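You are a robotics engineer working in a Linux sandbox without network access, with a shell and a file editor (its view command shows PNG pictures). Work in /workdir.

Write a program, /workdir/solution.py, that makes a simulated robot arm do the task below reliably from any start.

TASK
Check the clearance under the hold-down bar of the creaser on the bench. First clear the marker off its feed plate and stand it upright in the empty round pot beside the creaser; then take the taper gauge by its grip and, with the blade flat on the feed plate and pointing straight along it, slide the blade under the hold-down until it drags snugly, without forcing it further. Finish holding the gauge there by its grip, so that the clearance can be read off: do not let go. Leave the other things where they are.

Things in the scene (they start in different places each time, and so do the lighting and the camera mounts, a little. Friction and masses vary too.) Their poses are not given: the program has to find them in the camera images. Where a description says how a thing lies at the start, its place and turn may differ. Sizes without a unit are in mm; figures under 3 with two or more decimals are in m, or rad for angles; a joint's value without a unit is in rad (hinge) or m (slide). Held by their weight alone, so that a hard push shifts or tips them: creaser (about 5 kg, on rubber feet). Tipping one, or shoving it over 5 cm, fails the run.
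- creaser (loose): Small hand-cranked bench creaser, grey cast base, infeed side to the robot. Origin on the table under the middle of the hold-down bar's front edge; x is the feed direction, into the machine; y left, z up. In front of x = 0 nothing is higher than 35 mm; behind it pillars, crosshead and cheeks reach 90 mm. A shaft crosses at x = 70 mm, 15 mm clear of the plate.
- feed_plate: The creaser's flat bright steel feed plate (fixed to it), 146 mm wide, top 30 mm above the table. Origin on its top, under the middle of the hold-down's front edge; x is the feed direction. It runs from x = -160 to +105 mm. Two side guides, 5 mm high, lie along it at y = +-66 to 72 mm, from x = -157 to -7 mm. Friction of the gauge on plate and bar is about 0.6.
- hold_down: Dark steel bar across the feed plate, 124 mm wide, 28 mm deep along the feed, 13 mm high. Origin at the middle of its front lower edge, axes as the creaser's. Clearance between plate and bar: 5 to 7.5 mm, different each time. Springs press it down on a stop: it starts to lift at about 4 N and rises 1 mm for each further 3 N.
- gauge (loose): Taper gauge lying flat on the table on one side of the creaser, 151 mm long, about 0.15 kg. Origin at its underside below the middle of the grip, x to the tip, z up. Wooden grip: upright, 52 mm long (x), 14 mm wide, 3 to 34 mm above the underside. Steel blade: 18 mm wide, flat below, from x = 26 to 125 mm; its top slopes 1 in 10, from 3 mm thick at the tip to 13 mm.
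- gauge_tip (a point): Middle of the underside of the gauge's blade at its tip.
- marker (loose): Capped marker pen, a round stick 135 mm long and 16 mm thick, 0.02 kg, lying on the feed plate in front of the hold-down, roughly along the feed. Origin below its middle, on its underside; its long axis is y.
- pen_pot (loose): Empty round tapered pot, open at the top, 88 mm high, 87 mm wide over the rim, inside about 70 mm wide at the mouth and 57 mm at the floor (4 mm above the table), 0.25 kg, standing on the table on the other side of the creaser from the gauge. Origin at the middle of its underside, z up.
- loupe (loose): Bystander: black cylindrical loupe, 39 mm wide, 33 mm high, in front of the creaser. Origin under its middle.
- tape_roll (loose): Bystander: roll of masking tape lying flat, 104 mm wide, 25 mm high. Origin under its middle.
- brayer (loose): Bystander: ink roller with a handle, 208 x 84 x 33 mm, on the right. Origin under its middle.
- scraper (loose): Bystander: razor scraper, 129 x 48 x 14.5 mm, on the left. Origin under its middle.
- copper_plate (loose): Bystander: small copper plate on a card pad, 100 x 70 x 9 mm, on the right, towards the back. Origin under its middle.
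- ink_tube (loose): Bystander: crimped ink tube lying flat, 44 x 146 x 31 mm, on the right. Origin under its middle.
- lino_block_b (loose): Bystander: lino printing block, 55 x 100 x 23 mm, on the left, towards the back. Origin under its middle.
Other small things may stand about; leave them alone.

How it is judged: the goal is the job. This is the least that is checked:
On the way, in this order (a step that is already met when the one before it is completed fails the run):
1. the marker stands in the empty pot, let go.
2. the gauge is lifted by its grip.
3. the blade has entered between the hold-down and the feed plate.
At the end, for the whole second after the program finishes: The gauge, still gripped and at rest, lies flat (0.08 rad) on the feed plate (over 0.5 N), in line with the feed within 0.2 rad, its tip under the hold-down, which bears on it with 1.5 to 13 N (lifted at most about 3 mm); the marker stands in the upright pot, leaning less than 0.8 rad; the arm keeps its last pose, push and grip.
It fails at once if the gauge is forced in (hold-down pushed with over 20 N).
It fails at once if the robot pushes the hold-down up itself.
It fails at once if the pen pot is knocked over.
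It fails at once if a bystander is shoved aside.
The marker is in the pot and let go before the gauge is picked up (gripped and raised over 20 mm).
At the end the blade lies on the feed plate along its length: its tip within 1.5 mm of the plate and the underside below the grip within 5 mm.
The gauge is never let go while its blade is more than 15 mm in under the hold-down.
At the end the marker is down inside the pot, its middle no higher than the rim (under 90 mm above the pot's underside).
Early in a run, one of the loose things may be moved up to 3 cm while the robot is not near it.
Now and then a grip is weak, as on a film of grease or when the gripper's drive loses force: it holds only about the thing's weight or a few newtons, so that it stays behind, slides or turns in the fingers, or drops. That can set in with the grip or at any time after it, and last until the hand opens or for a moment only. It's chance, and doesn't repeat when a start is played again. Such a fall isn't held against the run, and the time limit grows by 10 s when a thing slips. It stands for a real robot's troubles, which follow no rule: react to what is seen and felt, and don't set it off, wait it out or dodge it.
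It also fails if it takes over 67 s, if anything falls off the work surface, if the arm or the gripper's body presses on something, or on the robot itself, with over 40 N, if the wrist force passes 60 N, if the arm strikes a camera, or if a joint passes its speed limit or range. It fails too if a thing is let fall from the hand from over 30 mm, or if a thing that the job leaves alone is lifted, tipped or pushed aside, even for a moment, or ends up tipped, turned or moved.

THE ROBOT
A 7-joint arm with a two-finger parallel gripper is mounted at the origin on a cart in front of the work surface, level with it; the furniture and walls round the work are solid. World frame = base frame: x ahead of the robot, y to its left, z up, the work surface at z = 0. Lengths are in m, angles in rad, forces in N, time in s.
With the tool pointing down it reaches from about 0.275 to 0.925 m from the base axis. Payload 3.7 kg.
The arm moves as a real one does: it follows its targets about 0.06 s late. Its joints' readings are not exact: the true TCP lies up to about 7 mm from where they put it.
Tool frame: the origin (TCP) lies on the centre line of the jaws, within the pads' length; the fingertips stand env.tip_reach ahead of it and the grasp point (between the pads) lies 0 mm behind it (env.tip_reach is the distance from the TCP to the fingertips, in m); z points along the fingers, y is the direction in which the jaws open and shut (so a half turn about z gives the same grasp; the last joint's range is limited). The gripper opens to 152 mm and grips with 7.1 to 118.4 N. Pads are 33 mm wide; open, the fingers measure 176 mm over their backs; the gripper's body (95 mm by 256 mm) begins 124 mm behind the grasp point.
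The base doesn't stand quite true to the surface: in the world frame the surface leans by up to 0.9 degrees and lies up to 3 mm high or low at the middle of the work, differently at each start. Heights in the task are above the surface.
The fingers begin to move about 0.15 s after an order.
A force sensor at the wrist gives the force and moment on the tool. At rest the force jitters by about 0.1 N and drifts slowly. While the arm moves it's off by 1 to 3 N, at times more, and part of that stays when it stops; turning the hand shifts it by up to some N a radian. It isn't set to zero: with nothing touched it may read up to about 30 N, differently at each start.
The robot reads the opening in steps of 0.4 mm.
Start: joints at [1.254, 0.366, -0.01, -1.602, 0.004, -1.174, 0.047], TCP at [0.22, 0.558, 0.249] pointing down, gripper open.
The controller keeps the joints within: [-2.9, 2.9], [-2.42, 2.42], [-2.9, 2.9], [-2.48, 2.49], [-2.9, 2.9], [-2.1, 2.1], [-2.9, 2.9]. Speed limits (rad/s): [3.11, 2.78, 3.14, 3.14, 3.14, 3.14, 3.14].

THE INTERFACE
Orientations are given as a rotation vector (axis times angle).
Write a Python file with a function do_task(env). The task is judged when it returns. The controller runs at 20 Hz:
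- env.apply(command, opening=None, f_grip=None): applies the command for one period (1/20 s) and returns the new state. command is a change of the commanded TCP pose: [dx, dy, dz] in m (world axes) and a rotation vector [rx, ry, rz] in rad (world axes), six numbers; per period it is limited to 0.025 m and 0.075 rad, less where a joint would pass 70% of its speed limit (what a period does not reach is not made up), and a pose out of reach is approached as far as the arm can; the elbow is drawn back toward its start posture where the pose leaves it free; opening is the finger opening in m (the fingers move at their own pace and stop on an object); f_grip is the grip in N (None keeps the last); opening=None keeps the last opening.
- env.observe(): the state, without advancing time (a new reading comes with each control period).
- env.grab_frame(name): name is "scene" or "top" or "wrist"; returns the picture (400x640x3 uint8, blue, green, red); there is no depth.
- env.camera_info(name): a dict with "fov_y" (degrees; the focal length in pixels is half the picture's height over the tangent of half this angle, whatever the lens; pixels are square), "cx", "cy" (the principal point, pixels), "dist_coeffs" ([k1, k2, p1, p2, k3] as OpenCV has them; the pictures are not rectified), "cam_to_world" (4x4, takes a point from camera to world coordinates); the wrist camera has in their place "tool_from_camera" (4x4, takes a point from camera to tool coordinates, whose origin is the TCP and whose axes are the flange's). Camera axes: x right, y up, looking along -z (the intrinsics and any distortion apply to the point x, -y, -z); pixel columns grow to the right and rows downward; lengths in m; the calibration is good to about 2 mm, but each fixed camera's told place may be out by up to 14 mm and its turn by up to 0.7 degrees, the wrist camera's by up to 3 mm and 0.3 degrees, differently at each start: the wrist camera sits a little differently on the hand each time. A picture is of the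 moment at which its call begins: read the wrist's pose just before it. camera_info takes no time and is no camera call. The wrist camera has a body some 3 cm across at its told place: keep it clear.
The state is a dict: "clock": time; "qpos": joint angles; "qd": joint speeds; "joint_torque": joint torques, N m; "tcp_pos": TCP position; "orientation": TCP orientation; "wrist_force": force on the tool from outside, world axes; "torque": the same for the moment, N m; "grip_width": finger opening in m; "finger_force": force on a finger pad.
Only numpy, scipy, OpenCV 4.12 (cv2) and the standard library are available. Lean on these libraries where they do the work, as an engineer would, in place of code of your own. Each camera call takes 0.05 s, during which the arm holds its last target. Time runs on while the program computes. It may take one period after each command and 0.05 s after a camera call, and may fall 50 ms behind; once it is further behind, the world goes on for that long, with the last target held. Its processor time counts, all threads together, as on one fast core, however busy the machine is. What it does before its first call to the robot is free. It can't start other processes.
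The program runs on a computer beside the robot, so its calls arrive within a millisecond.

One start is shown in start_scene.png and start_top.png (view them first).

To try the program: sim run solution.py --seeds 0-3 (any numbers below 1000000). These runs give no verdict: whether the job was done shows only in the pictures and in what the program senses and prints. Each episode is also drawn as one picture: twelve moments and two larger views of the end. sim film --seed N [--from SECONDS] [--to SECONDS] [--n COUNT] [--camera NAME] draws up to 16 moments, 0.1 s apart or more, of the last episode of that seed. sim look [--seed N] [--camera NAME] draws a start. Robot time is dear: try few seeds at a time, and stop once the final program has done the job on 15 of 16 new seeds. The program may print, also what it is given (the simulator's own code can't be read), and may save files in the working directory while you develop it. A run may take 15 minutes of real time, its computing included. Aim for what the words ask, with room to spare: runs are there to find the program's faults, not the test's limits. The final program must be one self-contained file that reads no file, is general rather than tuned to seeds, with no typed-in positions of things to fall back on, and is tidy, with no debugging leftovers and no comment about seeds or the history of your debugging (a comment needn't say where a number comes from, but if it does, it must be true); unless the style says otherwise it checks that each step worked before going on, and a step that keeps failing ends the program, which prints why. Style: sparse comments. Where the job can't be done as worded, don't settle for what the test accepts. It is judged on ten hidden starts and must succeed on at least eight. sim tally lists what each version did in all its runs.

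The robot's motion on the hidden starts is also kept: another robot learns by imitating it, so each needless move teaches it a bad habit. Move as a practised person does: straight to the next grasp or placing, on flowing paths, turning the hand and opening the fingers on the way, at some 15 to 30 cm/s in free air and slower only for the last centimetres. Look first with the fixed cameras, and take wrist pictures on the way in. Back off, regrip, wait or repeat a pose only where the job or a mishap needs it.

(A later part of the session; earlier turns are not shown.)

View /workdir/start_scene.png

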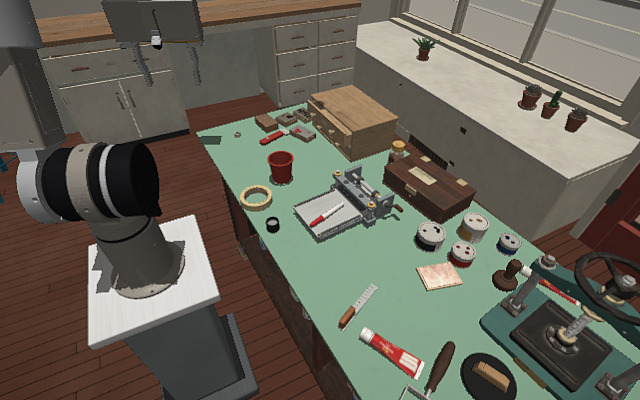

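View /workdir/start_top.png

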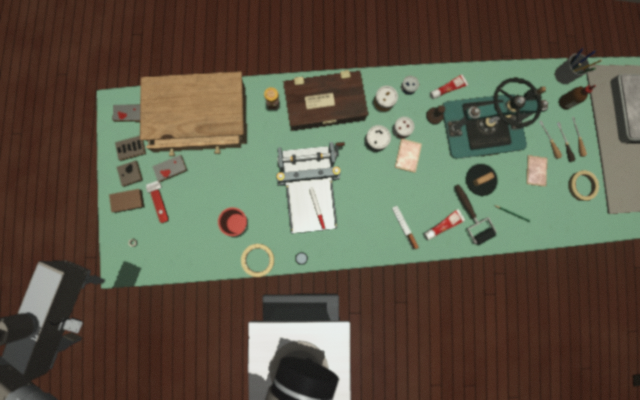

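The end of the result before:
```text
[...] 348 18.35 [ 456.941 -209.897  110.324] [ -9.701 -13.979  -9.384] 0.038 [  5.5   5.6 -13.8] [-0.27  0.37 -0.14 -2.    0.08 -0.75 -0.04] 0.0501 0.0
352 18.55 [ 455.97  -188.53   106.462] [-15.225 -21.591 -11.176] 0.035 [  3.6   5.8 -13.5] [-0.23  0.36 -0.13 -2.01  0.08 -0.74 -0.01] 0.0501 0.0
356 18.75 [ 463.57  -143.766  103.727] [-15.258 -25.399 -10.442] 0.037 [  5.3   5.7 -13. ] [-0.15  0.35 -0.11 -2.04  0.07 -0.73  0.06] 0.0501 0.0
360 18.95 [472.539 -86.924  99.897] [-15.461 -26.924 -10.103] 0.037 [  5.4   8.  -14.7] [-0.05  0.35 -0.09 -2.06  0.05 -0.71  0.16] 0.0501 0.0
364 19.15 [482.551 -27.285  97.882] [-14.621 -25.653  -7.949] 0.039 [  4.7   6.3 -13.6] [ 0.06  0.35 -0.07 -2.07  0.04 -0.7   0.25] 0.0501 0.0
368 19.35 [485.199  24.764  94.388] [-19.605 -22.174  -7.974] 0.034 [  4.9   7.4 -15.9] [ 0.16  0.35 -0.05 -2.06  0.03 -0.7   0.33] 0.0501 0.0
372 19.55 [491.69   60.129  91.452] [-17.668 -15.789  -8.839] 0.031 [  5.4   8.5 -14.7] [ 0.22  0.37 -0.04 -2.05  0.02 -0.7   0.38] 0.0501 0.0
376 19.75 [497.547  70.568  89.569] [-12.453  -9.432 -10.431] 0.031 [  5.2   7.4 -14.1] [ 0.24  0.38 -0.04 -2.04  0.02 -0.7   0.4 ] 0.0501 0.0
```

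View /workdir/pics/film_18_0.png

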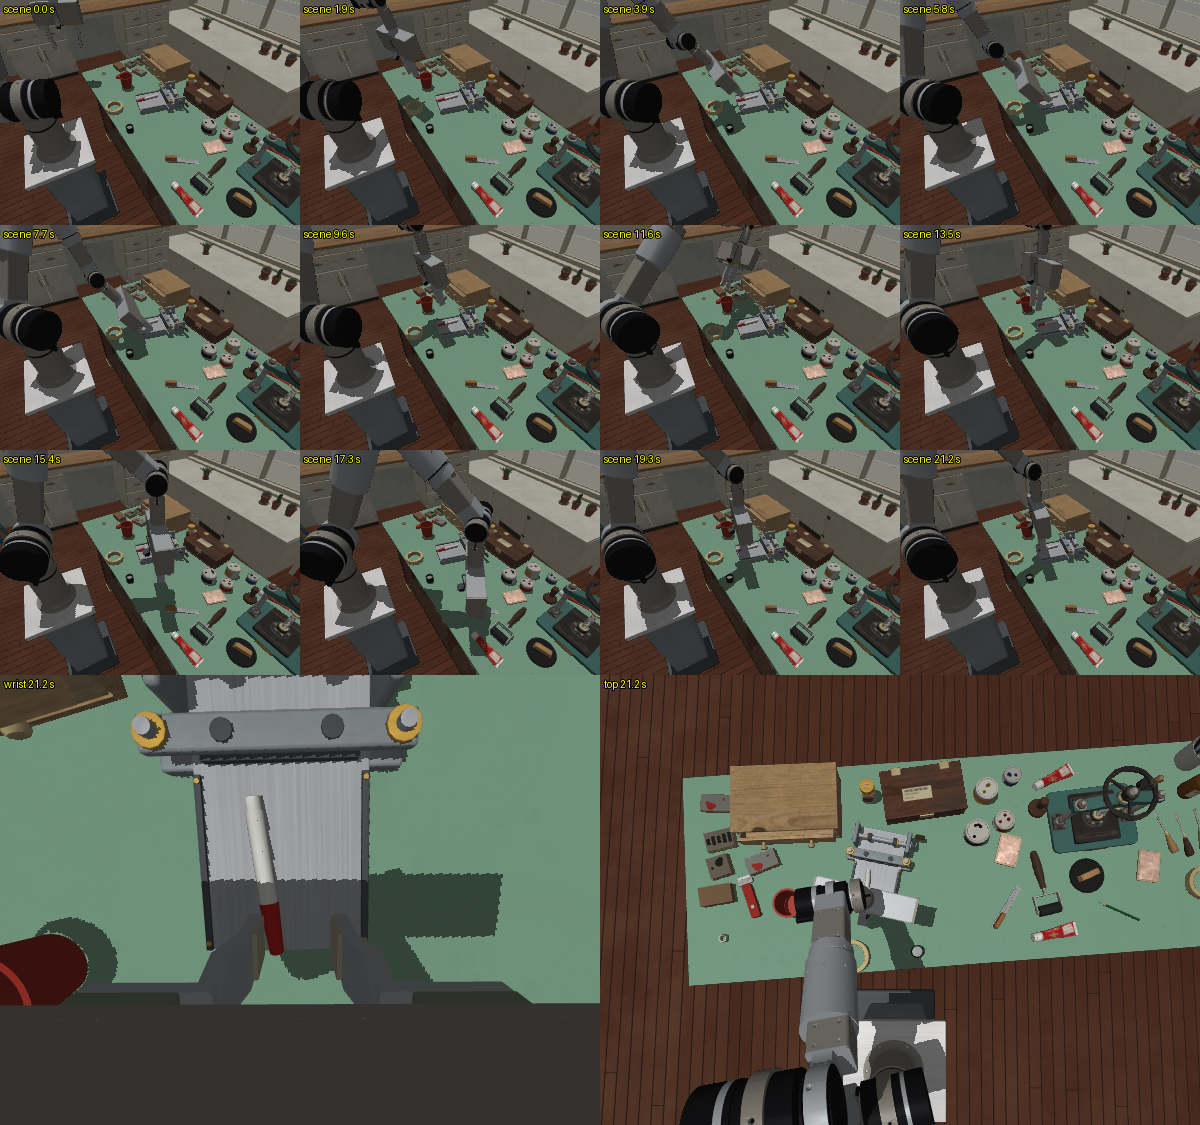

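```bash
cd /workdir; cat > dev/kin.py <<'E'
import numpy as np,pickle
from scipy.spatial.transform import Rotation as Ro
sg=np.array([1,1,1,-1,1,-1,1])
def rot(ax,a):
    c,s=np.cos(a),np.sin(a)
    return np.array([[c,-s,0],[s,c,0],[0,0,1]]) if ax=='z' else np.array([[c,0,s],[0,1,0],[-s,0,c]])
def chain(q,d):
    R=np.eye(3);p=np.zeros(3);O=[];A=[]
    off=[(d[0],d[1],d[2]),(d[3],0,d[4]),(d[5],d[6],0),(d[7],0,d[8]),(d[9],d[10],0),(d[11],0,d[12]),(d[13],d[14],0)]
    for i,ax in enumerate('zyzyzyz'):
        O.append(p);A.append(sg[i]*R[:,2 if ax=='z' else 1])
        R=R@rot(ax,sg[i]*q[i]); p=p+R@off[i]
    return p,R@np.diag([-1,-1,1.]),np.array(O),np.array(A)
if __name__=='__main__':
    from scipy.optimize import least_squares
    np.set_printoptions(precision=4,suppress=True,linewidth=200)
    log,pics=pickle.load(open('/workdir/dev/p2.pkl','rb')); L=log[::4]
    x0=np.zeros(15);x0[[2,4,8,12]]=.36,.4,.4,.35
    r=least_squares(lambda d:np.r_[np.concatenate([chain(l['qpos'],d)[0]-l['tcp_pos'] for l in L]),1e-4*(d-x0)],x0)
    print(r.x,np.abs(r.fun).max()); np.save('/workdir/dev/kin.npy',r.x)
    for i in range(96,145): print(i,log[i]['qpos'],log[i]['qd'].round(3),log[i]['joint_torque'].round(1)[:4])
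E
python3 dev/kin.py
```

```text
[ 0.      0.09    0.3034 -0.      0.5506  0.     -0.0698  0.      0.4371 -0.     -0.0504  0.      0.3992 -0.     -0.    ] 1.506199969947668e-05
96 [ 0.8051  0.5268 -0.5385 -2.3941  0.2264  0.2389  0.3414] [-0.075  0.096  0.     0.079  0.144 -0.03   0.001] [-16.4 -12.1  -1.2  20.6]
97 [ 0.8016  0.5311 -0.5385 -2.3905  0.2331  0.2375  0.3414] [-0.061  0.074  0.001  0.065  0.126 -0.024  0.   ] [-16.  -14.2  -1.3  20.3]
98 [ 0.7989  0.5342 -0.5385 -2.3876  0.2388  0.2364  0.3414] [-0.047  0.049  0.001  0.048  0.103 -0.02  -0.   ] [-15.5 -16.5  -0.7  19.9]
99 [ 0.7969  0.536  -0.5385 -2.3857  0.2434  0.2355  0.3405] [-0.032  0.021  0.     0.027  0.078 -0.015 -0.054] [-15.  -18.8   0.8  19.6]
100 [ 0.7957  0.5364 -0.5385 -2.3849  0.2468  0.235   0.3378] [-0.017 -0.003 -0.001  0.008  0.059 -0.006 -0.059] [-15.6 -19.8   3.2  19.8]
101 [ 0.795   0.5364 -0.5384 -2.3847  0.2496  0.2347  0.3347] [-0.01  -0.     0.012 -0.001  0.053 -0.006 -0.062] [-16.8 -27.7   3.9  20.5]
102 [ 0.7945  0.5364 -0.5374 -2.3847  0.2522  0.2344  0.3317] [-0.01   0.001  0.024 -0.     0.051 -0.005 -0.06 ] [-17.5 -34.    2.7  20.8]
103 [ 0.794   0.5364 -0.5362 -2.3847  0.2547  0.2341  0.3287] [-0.01  -0.001  0.024 -0.     0.048 -0.006 -0.058] [-17.8 -40.1   2.1  21.2]
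104 [ 0.7935  0.5364 -0.535  -2.3847  0.2571  0.2339  0.3259] [-0.011 -0.     0.022 -0.     0.049 -0.003 -0.057] [-17.9 -46.8   1.9  21.7]
105 [ 0.7928  0.5364 -0.534  -2.3847  0.2595  0.2336  0.3231] [-0.013  0.     0.02  -0.     0.047 -0.005 -0.055] [-17.8 -53.8   1.9  22.3]
106 [ 0.7922  0.5364 -0.5331 -2.3847  0.2618  0.2334  0.3204] [-0.014  0.     0.017  0.001  0.046 -0.006 -0.054] [-17.8 -61.5   2.   23. ]
107 [ 0.7915  0.5364 -0.5323 -2.3847  0.2641  0.2332  0.3177] [-0.013  0.     0.016 -0.     0.044 -0.003 -0.052] [-17.7 -69.5   2.   23.7]
108 [ 0.7903  0.5364 -0.531  -2.3841  0.2667  0.2329  0.3148] [-0.02  -0.     0.021  0.014  0.021  0.    -0.029] [-22.6 -73.9   4.9  20.1]
109 [ 0.7886  0.5364 -0.5291 -2.3838  0.2683  0.2328  0.3131] [-0.046  0.     0.051 -0.001  0.037 -0.002 -0.038] [-20.9 -72.    4.6  19.4]
110 [ 0.786   0.5364 -0.5262 -2.3838  0.2702  0.2328  0.3112] [-0.054  0.     0.065  0.     0.037  0.001 -0.038] [-18.9 -70.7   3.4  17.5]
111 [ 0.7832  0.5364 -0.5229 -2.3838  0.2721  0.2328  0.3093] [-0.056 -0.     0.064  0.001  0.037  0.    -0.037] [-18.3 -68.6   2.8  15.4]
112 [ 0.7805  0.5364 -0.5197 -2.3838  0.2739  0.2348  0.3074] [-0.055 -0.     0.063  0.     0.035  0.069 -0.036] [-18.1 -65.6   2.6  13.1]
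113 [ 0.7777  0.5364 -0.5166 -2.3838  0.2757  0.2385  0.3056] [-0.053 -0.001  0.06   0.     0.035  0.074 -0.036] [-18.1 -61.4   2.7  10.4]
114 [ 0.7751  0.5364 -0.5137 -2.3838  0.2775  0.2419  0.3038] [-0.053 -0.     0.059 -0.     0.034  0.064 -0.035] [-18.2 -56.1   2.8   7.5]
115 [ 0.7725  0.5364 -0.5108 -2.3838  0.2792  0.245   0.3021] [-0.051 -0.     0.058  0.     0.034  0.059 -0.035] [-18.1 -49.5   2.9   4.3]
116 [ 0.7699  0.5364 -0.5079 -2.3838  0.2809  0.2479  0.3004] [-0.051  0.     0.057  0.     0.033  0.057 -0.033] [-18.2 -41.8   3.    0.7]
117 [ 0.7674  0.5364 -0.505  -2.3838  0.2825  0.2507  0.2988] [-0.05  -0.     0.057 -0.     0.031  0.053 -0.032] [-18.2 -32.9   2.9  -3.1]
118 [ 0.7649  0.5364 -0.5021 -2.3838  0.2841  0.2533  0.2972] [-0.05   0.001  0.058 -0.001  0.031  0.054 -0.032] [-18.2 -22.8   3.   -6.8]
119 [ 0.7624  0.5364 -0.4992 -2.3848  0.2856  0.2562  0.2956] [-0.05   0.     0.058 -0.029  0.031  0.049 -0.03 ] [-18.3 -11.4   2.9  -5.2]
120 [ 0.7599  0.5364 -0.4964 -2.3865  0.2872  0.2585  0.2941] [-0.05   0.001  0.057 -0.036  0.03   0.044 -0.03 ] [-18.3   1.3   3.   -4.2]
121 [ 0.7575  0.5368 -0.4936 -2.3882  0.2887  0.2608  0.2926] [-0.049  0.019  0.057 -0.033  0.031  0.048 -0.03 ] [-18.3   2.2   3.1  -3.9]
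122 [ 0.755   0.5382 -0.4908 -2.3897  0.2902  0.2632  0.2912] [-0.049  0.035  0.057 -0.028  0.029  0.048 -0.028] [-18.3  -1.    3.2  -4. ]
123 [ 0.7526  0.5402 -0.4879 -2.3909  0.2916  0.2655  0.2898] [-0.049  0.041  0.057 -0.023  0.028  0.047 -0.027] [-18.3  -4.4   3.1  -4.1]
124 [ 0.7501  0.5423 -0.4851 -2.392   0.293   0.2679  0.2884] [-0.049  0.042  0.057 -0.02   0.027  0.046 -0.026] [-18.2  -6.7   3.   -4.2]
125 [ 0.7477  0.5443 -0.4822 -2.393   0.2944  0.2702  0.2871] [-0.049  0.039  0.057 -0.017  0.027  0.046 -0.026] [-18.2  -8.    2.9  -4.3]
126 [ 0.7453  0.5461 -0.4794 -2.3938  0.2957  0.2725  0.2858] [-0.048  0.035  0.056 -0.017  0.026  0.047 -0.026] [-18.2  -8.3   2.9  -4.4]
127 [ 0.7429  0.5477 -0.4766 -2.3946  0.297   0.2749  0.2845] [-0.048  0.03   0.057 -0.016  0.026  0.047 -0.025] [-18.2  -8.2   3.   -4.5]
128 [ 0.7405  0.5491 -0.4738 -2.3953  0.2982  0.2772  0.2833] [-0.048  0.027  0.055 -0.014  0.025  0.046 -0.024] [-18.2  -8.    2.9  -4.5]
129 [ 0.7381  0.5504 -0.4711 -2.396   0.2995  0.2795  0.2822] [-0.047  0.024  0.055 -0.014  0.024  0.045 -0.023] [-18.2  -7.6   3.   -4.6]
130 [ 0.7357  0.5515 -0.4683 -2.3967  0.3006  0.2818  0.281 ] [-0.047  0.023  0.055 -0.013  0.023  0.046 -0.023] [-18.2  -7.4   3.   -4.7]
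131 [ 0.7334  0.5526 -0.4656 -2.3974  0.3018  0.2841  0.2799] [-0.047  0.021  0.054 -0.013  0.023  0.046 -0.022] [-18.2  -7.2   2.9  -4.7]
132 [ 0.731   0.5537 -0.4629 -2.398   0.3029  0.2864  0.2788] [-0.047  0.022  0.055 -0.013  0.022  0.046 -0.021] [-18.2  -7.1   3.   -4.7]
133 [ 0.7287  0.5548 -0.4602 -2.3987  0.304   0.2887  0.2778] [-0.047  0.021  0.053 -0.012  0.021  0.045 -0.021] [-18.2  -7.1   3.   -4.8]
134 [ 0.7263  0.5559 -0.4574 -2.3993  0.3051  0.291   0.2768] [-0.046  0.022  0.054 -0.013  0.022  0.045 -0.02 ] [-18.2  -7.1   3.   -4.9]
135 [ 0.724   0.5569 -0.4548 -2.3999  0.3061  0.2933  0.2758] [-0.046  0.022  0.053 -0.012  0.021  0.046 -0.02 ] [-18.2  -7.1   3.   -4.9]
136 [ 0.7217  0.558  -0.4521 -2.4006  0.3071  0.2956  0.2749] [-0.046  0.021  0.054 -0.012  0.02   0.045 -0.019] [-18.2  -7.2   3.   -5. ]
137 [ 0.7194  0.5591 -0.4494 -2.4012  0.3081  0.2979  0.274 ] [-0.046  0.022  0.053 -0.012  0.02   0.047 -0.018] [-18.2  -7.3   3.   -5. ]
138 [ 0.7172  0.5602 -0.4468 -2.4018  0.3091  0.3002  0.2731] [-0.046  0.023  0.053 -0.012  0.02   0.047 -0.017] [-18.2  -7.3   3.   -5.1]
139 [ 0.7149  0.5613 -0.4441 -2.4024  0.31    0.3025  0.2723] [-0.045  0.022  0.053 -0.012  0.018  0.046 -0.016] [-18.2  -7.4   3.   -5.1]
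140 [ 0.7127  0.5624 -0.4415 -2.403   0.3109  0.3048  0.2715] [-0.045  0.022  0.052 -0.013  0.018  0.047 -0.017] [-18.1  -7.4   3.   -5.2]
141 [ 0.7104  0.5636 -0.4389 -2.4036  0.3118  0.3072  0.2707] [-0.044  0.021  0.049 -0.012  0.018  0.056 -0.015] [-18.2  -7.4   3.   -5.2]
142 [ 0.7083  0.5645 -0.4365 -2.4043  0.3127  0.3103  0.27  ] [-0.04   0.016  0.045 -0.018  0.019  0.063 -0.013] [-19.4  -4.3   4.1  -4.4]
143 [ 0.7066  0.5651 -0.4345 -2.4053  0.3137  0.3132  0.2692] [-0.025  0.005  0.032 -0.015  0.022  0.041 -0.021] [-17.9  -5.6   2.8  -2.7]
144 [ 0.7058  0.5651 -0.4334 -2.4057  0.3148  0.3144  0.2681] [-0.008  0.001  0.011 -0.003  0.021  0.01  -0.024] [-20.2  -7.5   3.7  -2.8]
```

```bash
cd /workdir; python3 - <<'E'
import pickle,cv2,numpy as np
log,pics=pickle.load(open('/workdir/dev/p2.pkl','rb'))
z=lambda i,x,y:cv2.resize(pics[i][2][y:y+280,x:x+280],None,fx=3,fy=3,interpolation=cv2.INTER_CUBIC)
cv2.imwrite('dev/m.png',np.vstack([np.hstack([z(6,220,10),z(18,160,0)]),np.hstack([z(17,180,10),z(15,220,10)])]))
o=[]
for s in range(16):
    d=pickle.load(open(f'dev/start{s}.pkl','rb')); o.append(cv2.resize(d['wrist'][195:300,160:490],None,fx=2,fy=2,interpolation=cv2.INTER_CUBIC))
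cv2.imwrite('dev/m2.png',np.vstack([np.hstack(o[i:i+2]) for i in range(0,16,2)]))
E
```

View /workdir/dev/m.png

View /workdir/dev/m2.png

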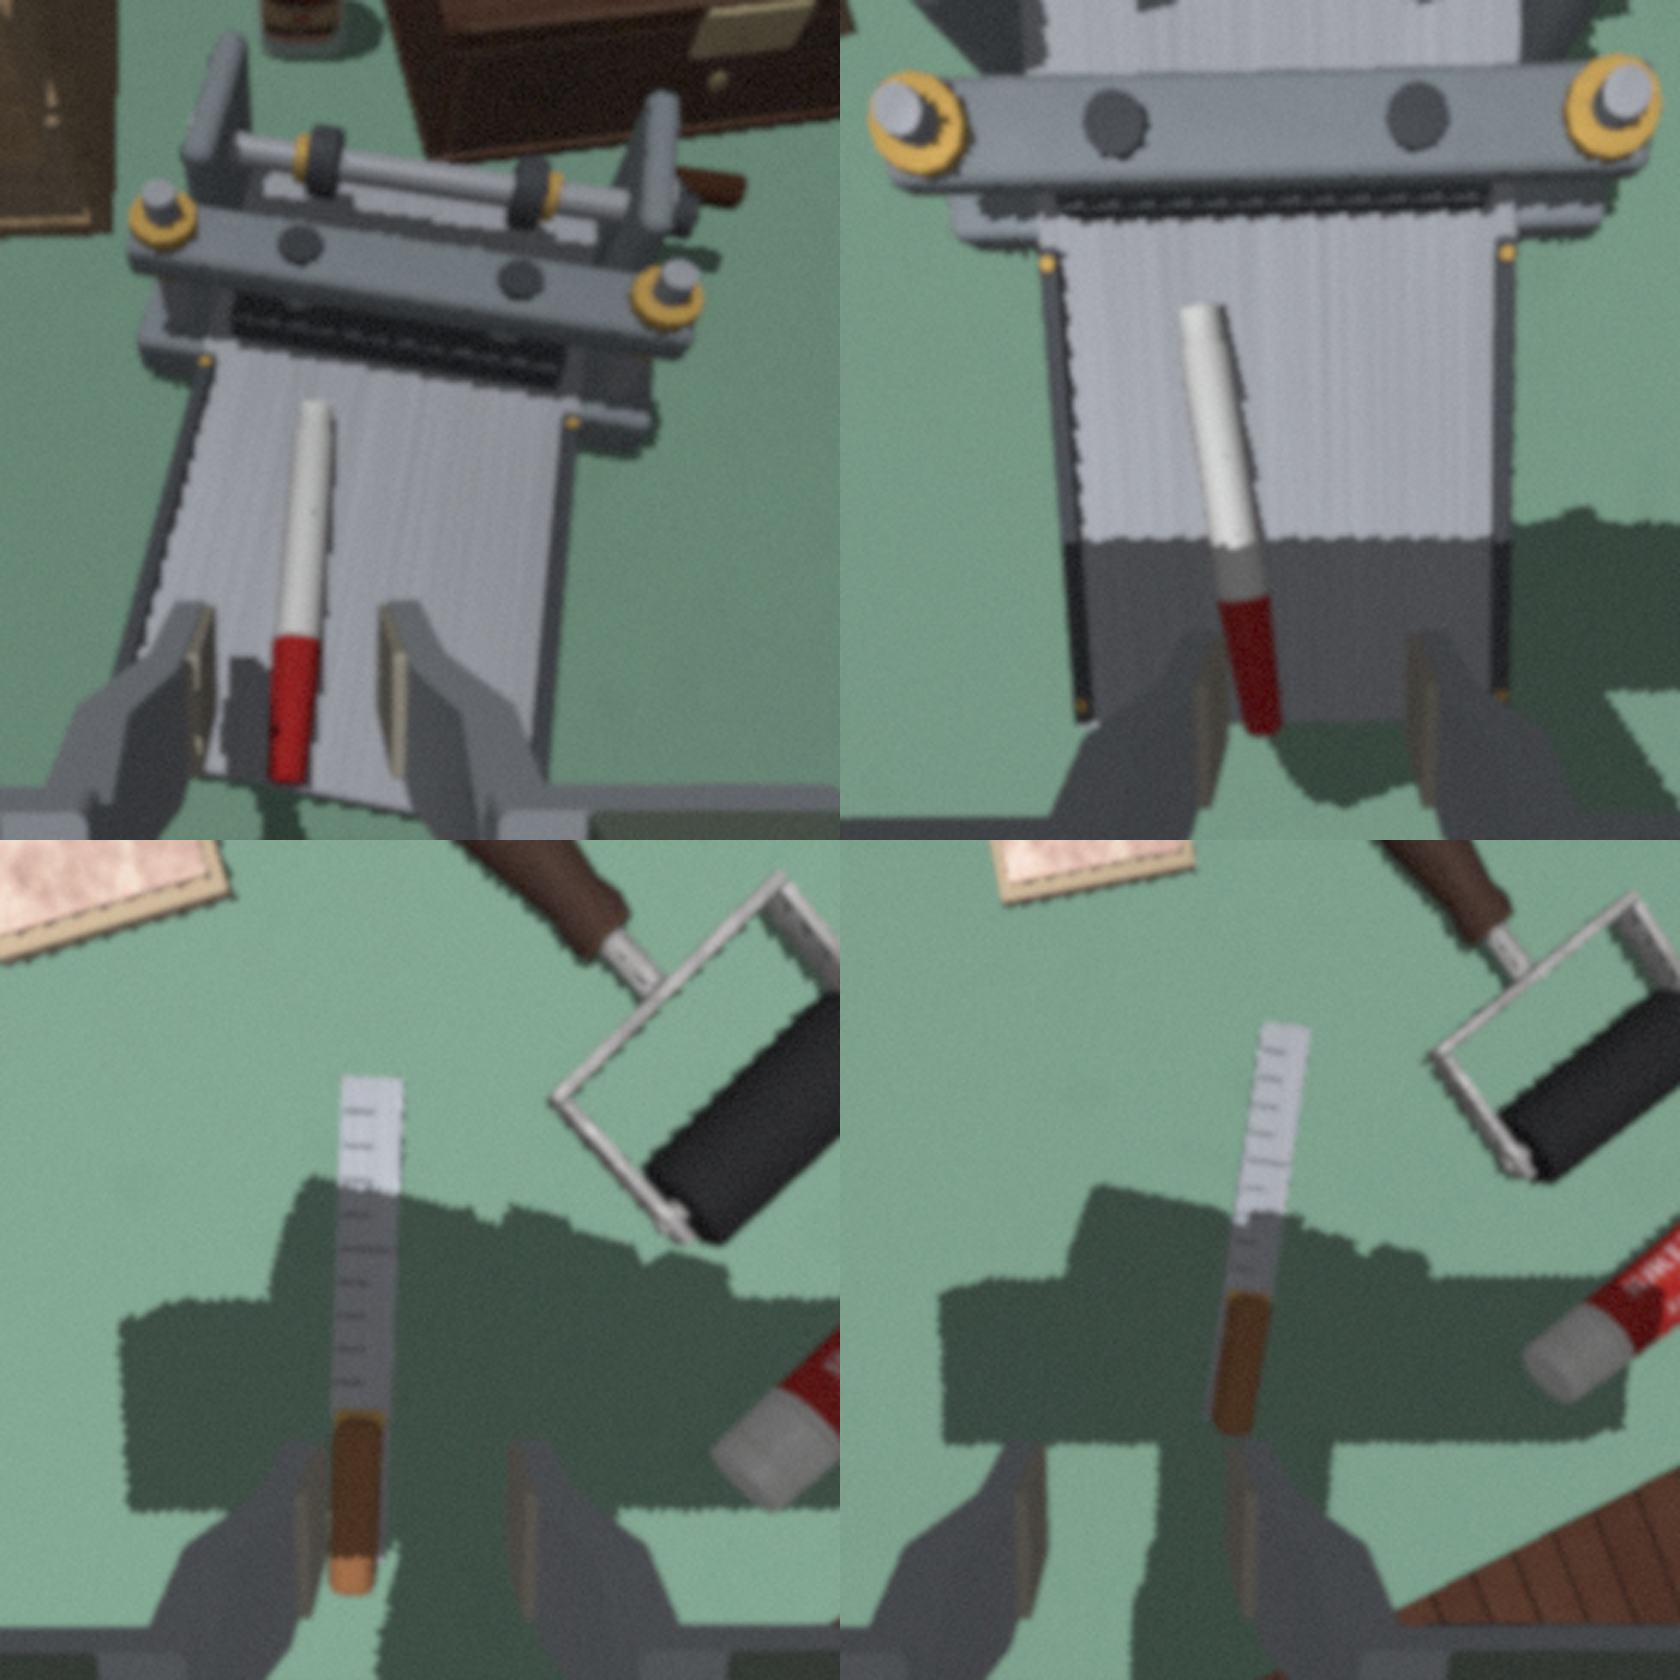

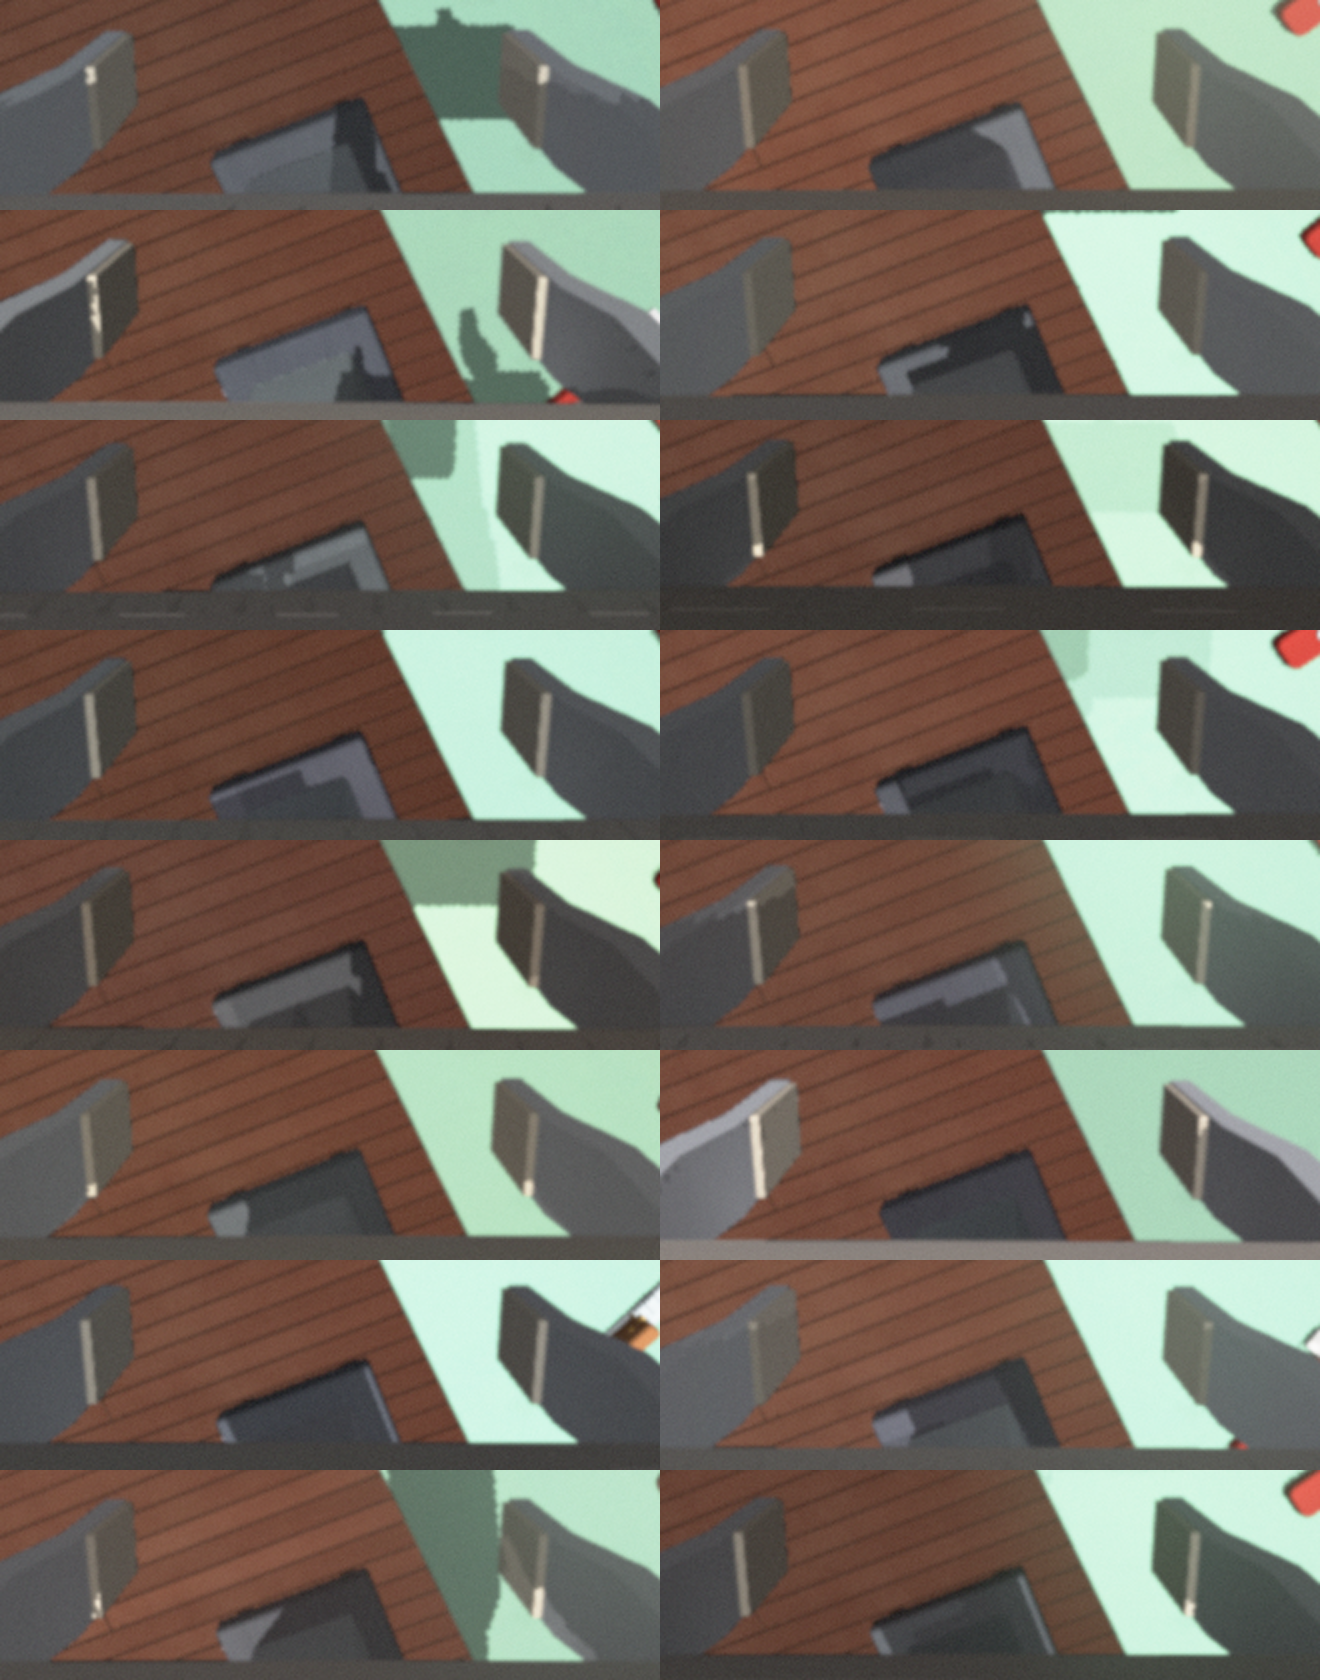

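```bash
cd /workdir; cat > dev/tri.py <<'E'
import pickle,cv2,numpy as np
from scipy.spatial.transform import Rotation as Ro
from scipy.optimize import least_squares
np.set_printoptions(precision=1,suppress=True,linewidth=200)
log,pics=pickle.load(open('dev/p2.pkl','rb')); d=pickle.load(open('dev/start0.pkl','rb')); info=d['wrist_i']
def cam(i):
    s=pics[i][1];T=np.eye(4);T[:3,:3]=Ro.from_rotvec(s['orientation']).as_matrix();T[:3,3]=s['tcp_pos'];return T@info['tool_from_camera']
def proj(T,P):
    c=(P-T[:3,3])@T[:3,:3]; x=c[...,0]/-c[...,2]; y=c[...,1]/c[...,2]
    f=200/np.tan(np.radians(info['fov_y'])/2); k=1+info['dist_coeffs'][0]*(x*x+y*y)
    return np.stack([f*x*k+info['cx'],f*y*k+info['cy']],-1)
def tri(obs):
    r=least_squares(lambda P:np.concatenate([proj(cam(i),P)-u for i,u in obs]),[.55,0,.03]); return r.x,np.abs(r.fun).max()
def cen(i,u,r=4):
    im=pics[i][2].astype(float); u=np.round(u).astype(int)
    w=im[u[1]-r:u[1]+r+1,u[0]-r:u[0]+r+1]; w=w[...,2]-w[...,0]
    if w.size<81 or w.max()<20:return None
    w=np.clip(w-.35*w.max(),0,None); m=cv2.moments(w); return u-r+[m['m10']/m['m00'],m['m01']/m['m00']]
a=lambda x,y:(6,np.array([220+(x-1)/3,10+(y-1)/3])); b=lambda x,y:(18,np.array([160+(x-841)/3,(y-1)/3]))
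def onz(o,z):
    r=least_squares(lambda P:proj(cam(o[0]),np.r_[P,z])-o[1],[.5,0]);return np.r_[r.x,z]
D=[]
for o in (b(1047,263),b(1508,253),b(1083,706),b(1501,695)):
    P=onz(o,.036)
    for _ in range(2):
        obs=[(i,cen(i,proj(cam(i),P))) for i in (2,3,4,5,6,7,8,9,10,11,14,18) if 5<proj(cam(i),P)[1]<270]; obs=[x for x in obs if x[1] is not None]
        P,e=tri(obs)
    print(P*1e3,e,len(obs));D.append(P)
D=np.array(D);ex=D[0]+D[1]-D[2]-D[3];ex[2]=0;ex/=np.linalg.norm(ex);R=np.array([ex,[-ex[1],ex[0],0],[0,0,1]]);O=D.mean(0)+ex*.082;O[2]=0
loc=lambda P:R@(P-O)*1e3
print(O*1e3,np.arctan2(ex[1],ex[0])*100,[loc(p) for p in D])
for n,o in dict(knobL=[a(162,217),b(918,121)],knobR=[a(668,295),b(1613,106)],boltL=[a(158,193),b(897,107)],scrL=[a(300,245),b(1115,122)],scrR=[a(520,279),b(1418,116)],wend=[a(317,403),b(1201,305)],bound=[a(297,637),b(1245,598)],cap=[a(288,780),b(1264,733)],hdL=[a(232,333),b(1058,220)]).items():
    P,e=tri(o);print(n,loc(P),e)
print('cross front',loc(onz(b(1250,180),.072)),'plate front',loc(onz(b(1180,722),.03)))
for n,o in dict(wend=b(1201,305),bound=b(1245,598),cap=b(1264,733)).items(): print(n,loc(onz(o,.042)))
# chest corner from the fixed cameras
def ray(i,u):
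    T=i['cam_to_world'];f=200/np.tan(np.radians(i['fov_y'])/2)
    p=cv2.undistortPoints(np.array([[u]],float),np.array([[f,0,i['cx']],[0,f,i['cy']],[0,0,1]]),i['dist_coeffs'])[0,0]
    return T[:3,3],T[:3,:3]@[p[0],-p[1],-1]
cv2.imwrite('dev/m.png',np.hstack([cv2.resize(d['scene'][60:260,260:480],None,fx=4,fy=4,interpolation=cv2.INTER_CUBIC),cv2.resize(d['top'][40:240,140:360],None,fx=4,fy=4,interpolation=cv2.INTER_CUBIC)]))
for s in range(16):
    d=pickle.load(open(f'dev/start{s}.pkl','rb')); im=d['top'].reshape(-1,3).astype(float); g=(im[:,1]-(im[:,0]+im[:,2])/2)/(im.mean(1)+10)
    print(s,np.median(im[g>.1],0),np.median(g[g>.1])*100)
E
python3 dev/tri.py
```

View /workdir/dev/m.png

```text
[628.3 123.2  39.4] 2.6846918795186596 12
[602.4 -11.   39.4] 2.106863420597051 12
[494.1 148.8  43.1] 1.4179511882305178 8
[468.7  14.6  42.1] 1.017437308613239 8
[628.9  53.5   0. ] -18.865449609760756 [array([-13.7,  68.4,  39.4]), array([-14. , -68.4,  39.4]), array([-150.3,   68.3,   43.1]), array([-150. ,  -68.3,   42.1])]
knobL [15.3 87.  76.3] 1.103161013102465
knobR [ 14.2 -86.2  77.8] 0.6458331492252682
boltL [15.1 86.8 87.8] 1.315990545051477
scrL [14.9 38.2 73.7] 0.9773384627895325
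scrR [ 14.2 -38.2  74.5] 0.42788262985300207
wend [-26.2  23.3  41.3] 0.33890989022120266
bound [-114.9   13.3   44.9] 0.3196565253885524
cap [-159.7    8.1   44.8] 1.1813575739080875
hdL [-1.4 62.8 40.1] 2.4813793937405535
cross front [ 0.9  5.2 72. ] plate front [-160.5   38.9   30. ]
wend [-26.3  23.5  42. ]
bound [-115.5   13.9   42. ]
cap [-160.6    9.5   42. ]
0 [143. 169. 127.] 21.748400852878465
1 [134. 166. 126.] 23.230088495575224
2 [154. 182. 139.] 21.471774193548384
3 [145. 168. 127.] 20.656779661016948
4 [165. 194. 147.] 21.54696132596685
5 [157. 188. 144.] 21.38671875
6 [140. 162. 120.] 21.140939597315437
7 [135. 160. 118.] 22.429906542056077
8 [159. 194. 152.] 21.50635208711434
9 [154. 182. 137.] 21.78423236514523
10 [148. 175. 134.] 20.721649484536083
11 [136. 160. 120.] 21.682464454976305
12 [152. 177. 132.] 21.686746987951807
13 [142. 166. 124.] 21.835443037974684
14 [150. 178. 136.] 20.909090909090907
15 [162. 192. 146.] 21.033210332103323
```

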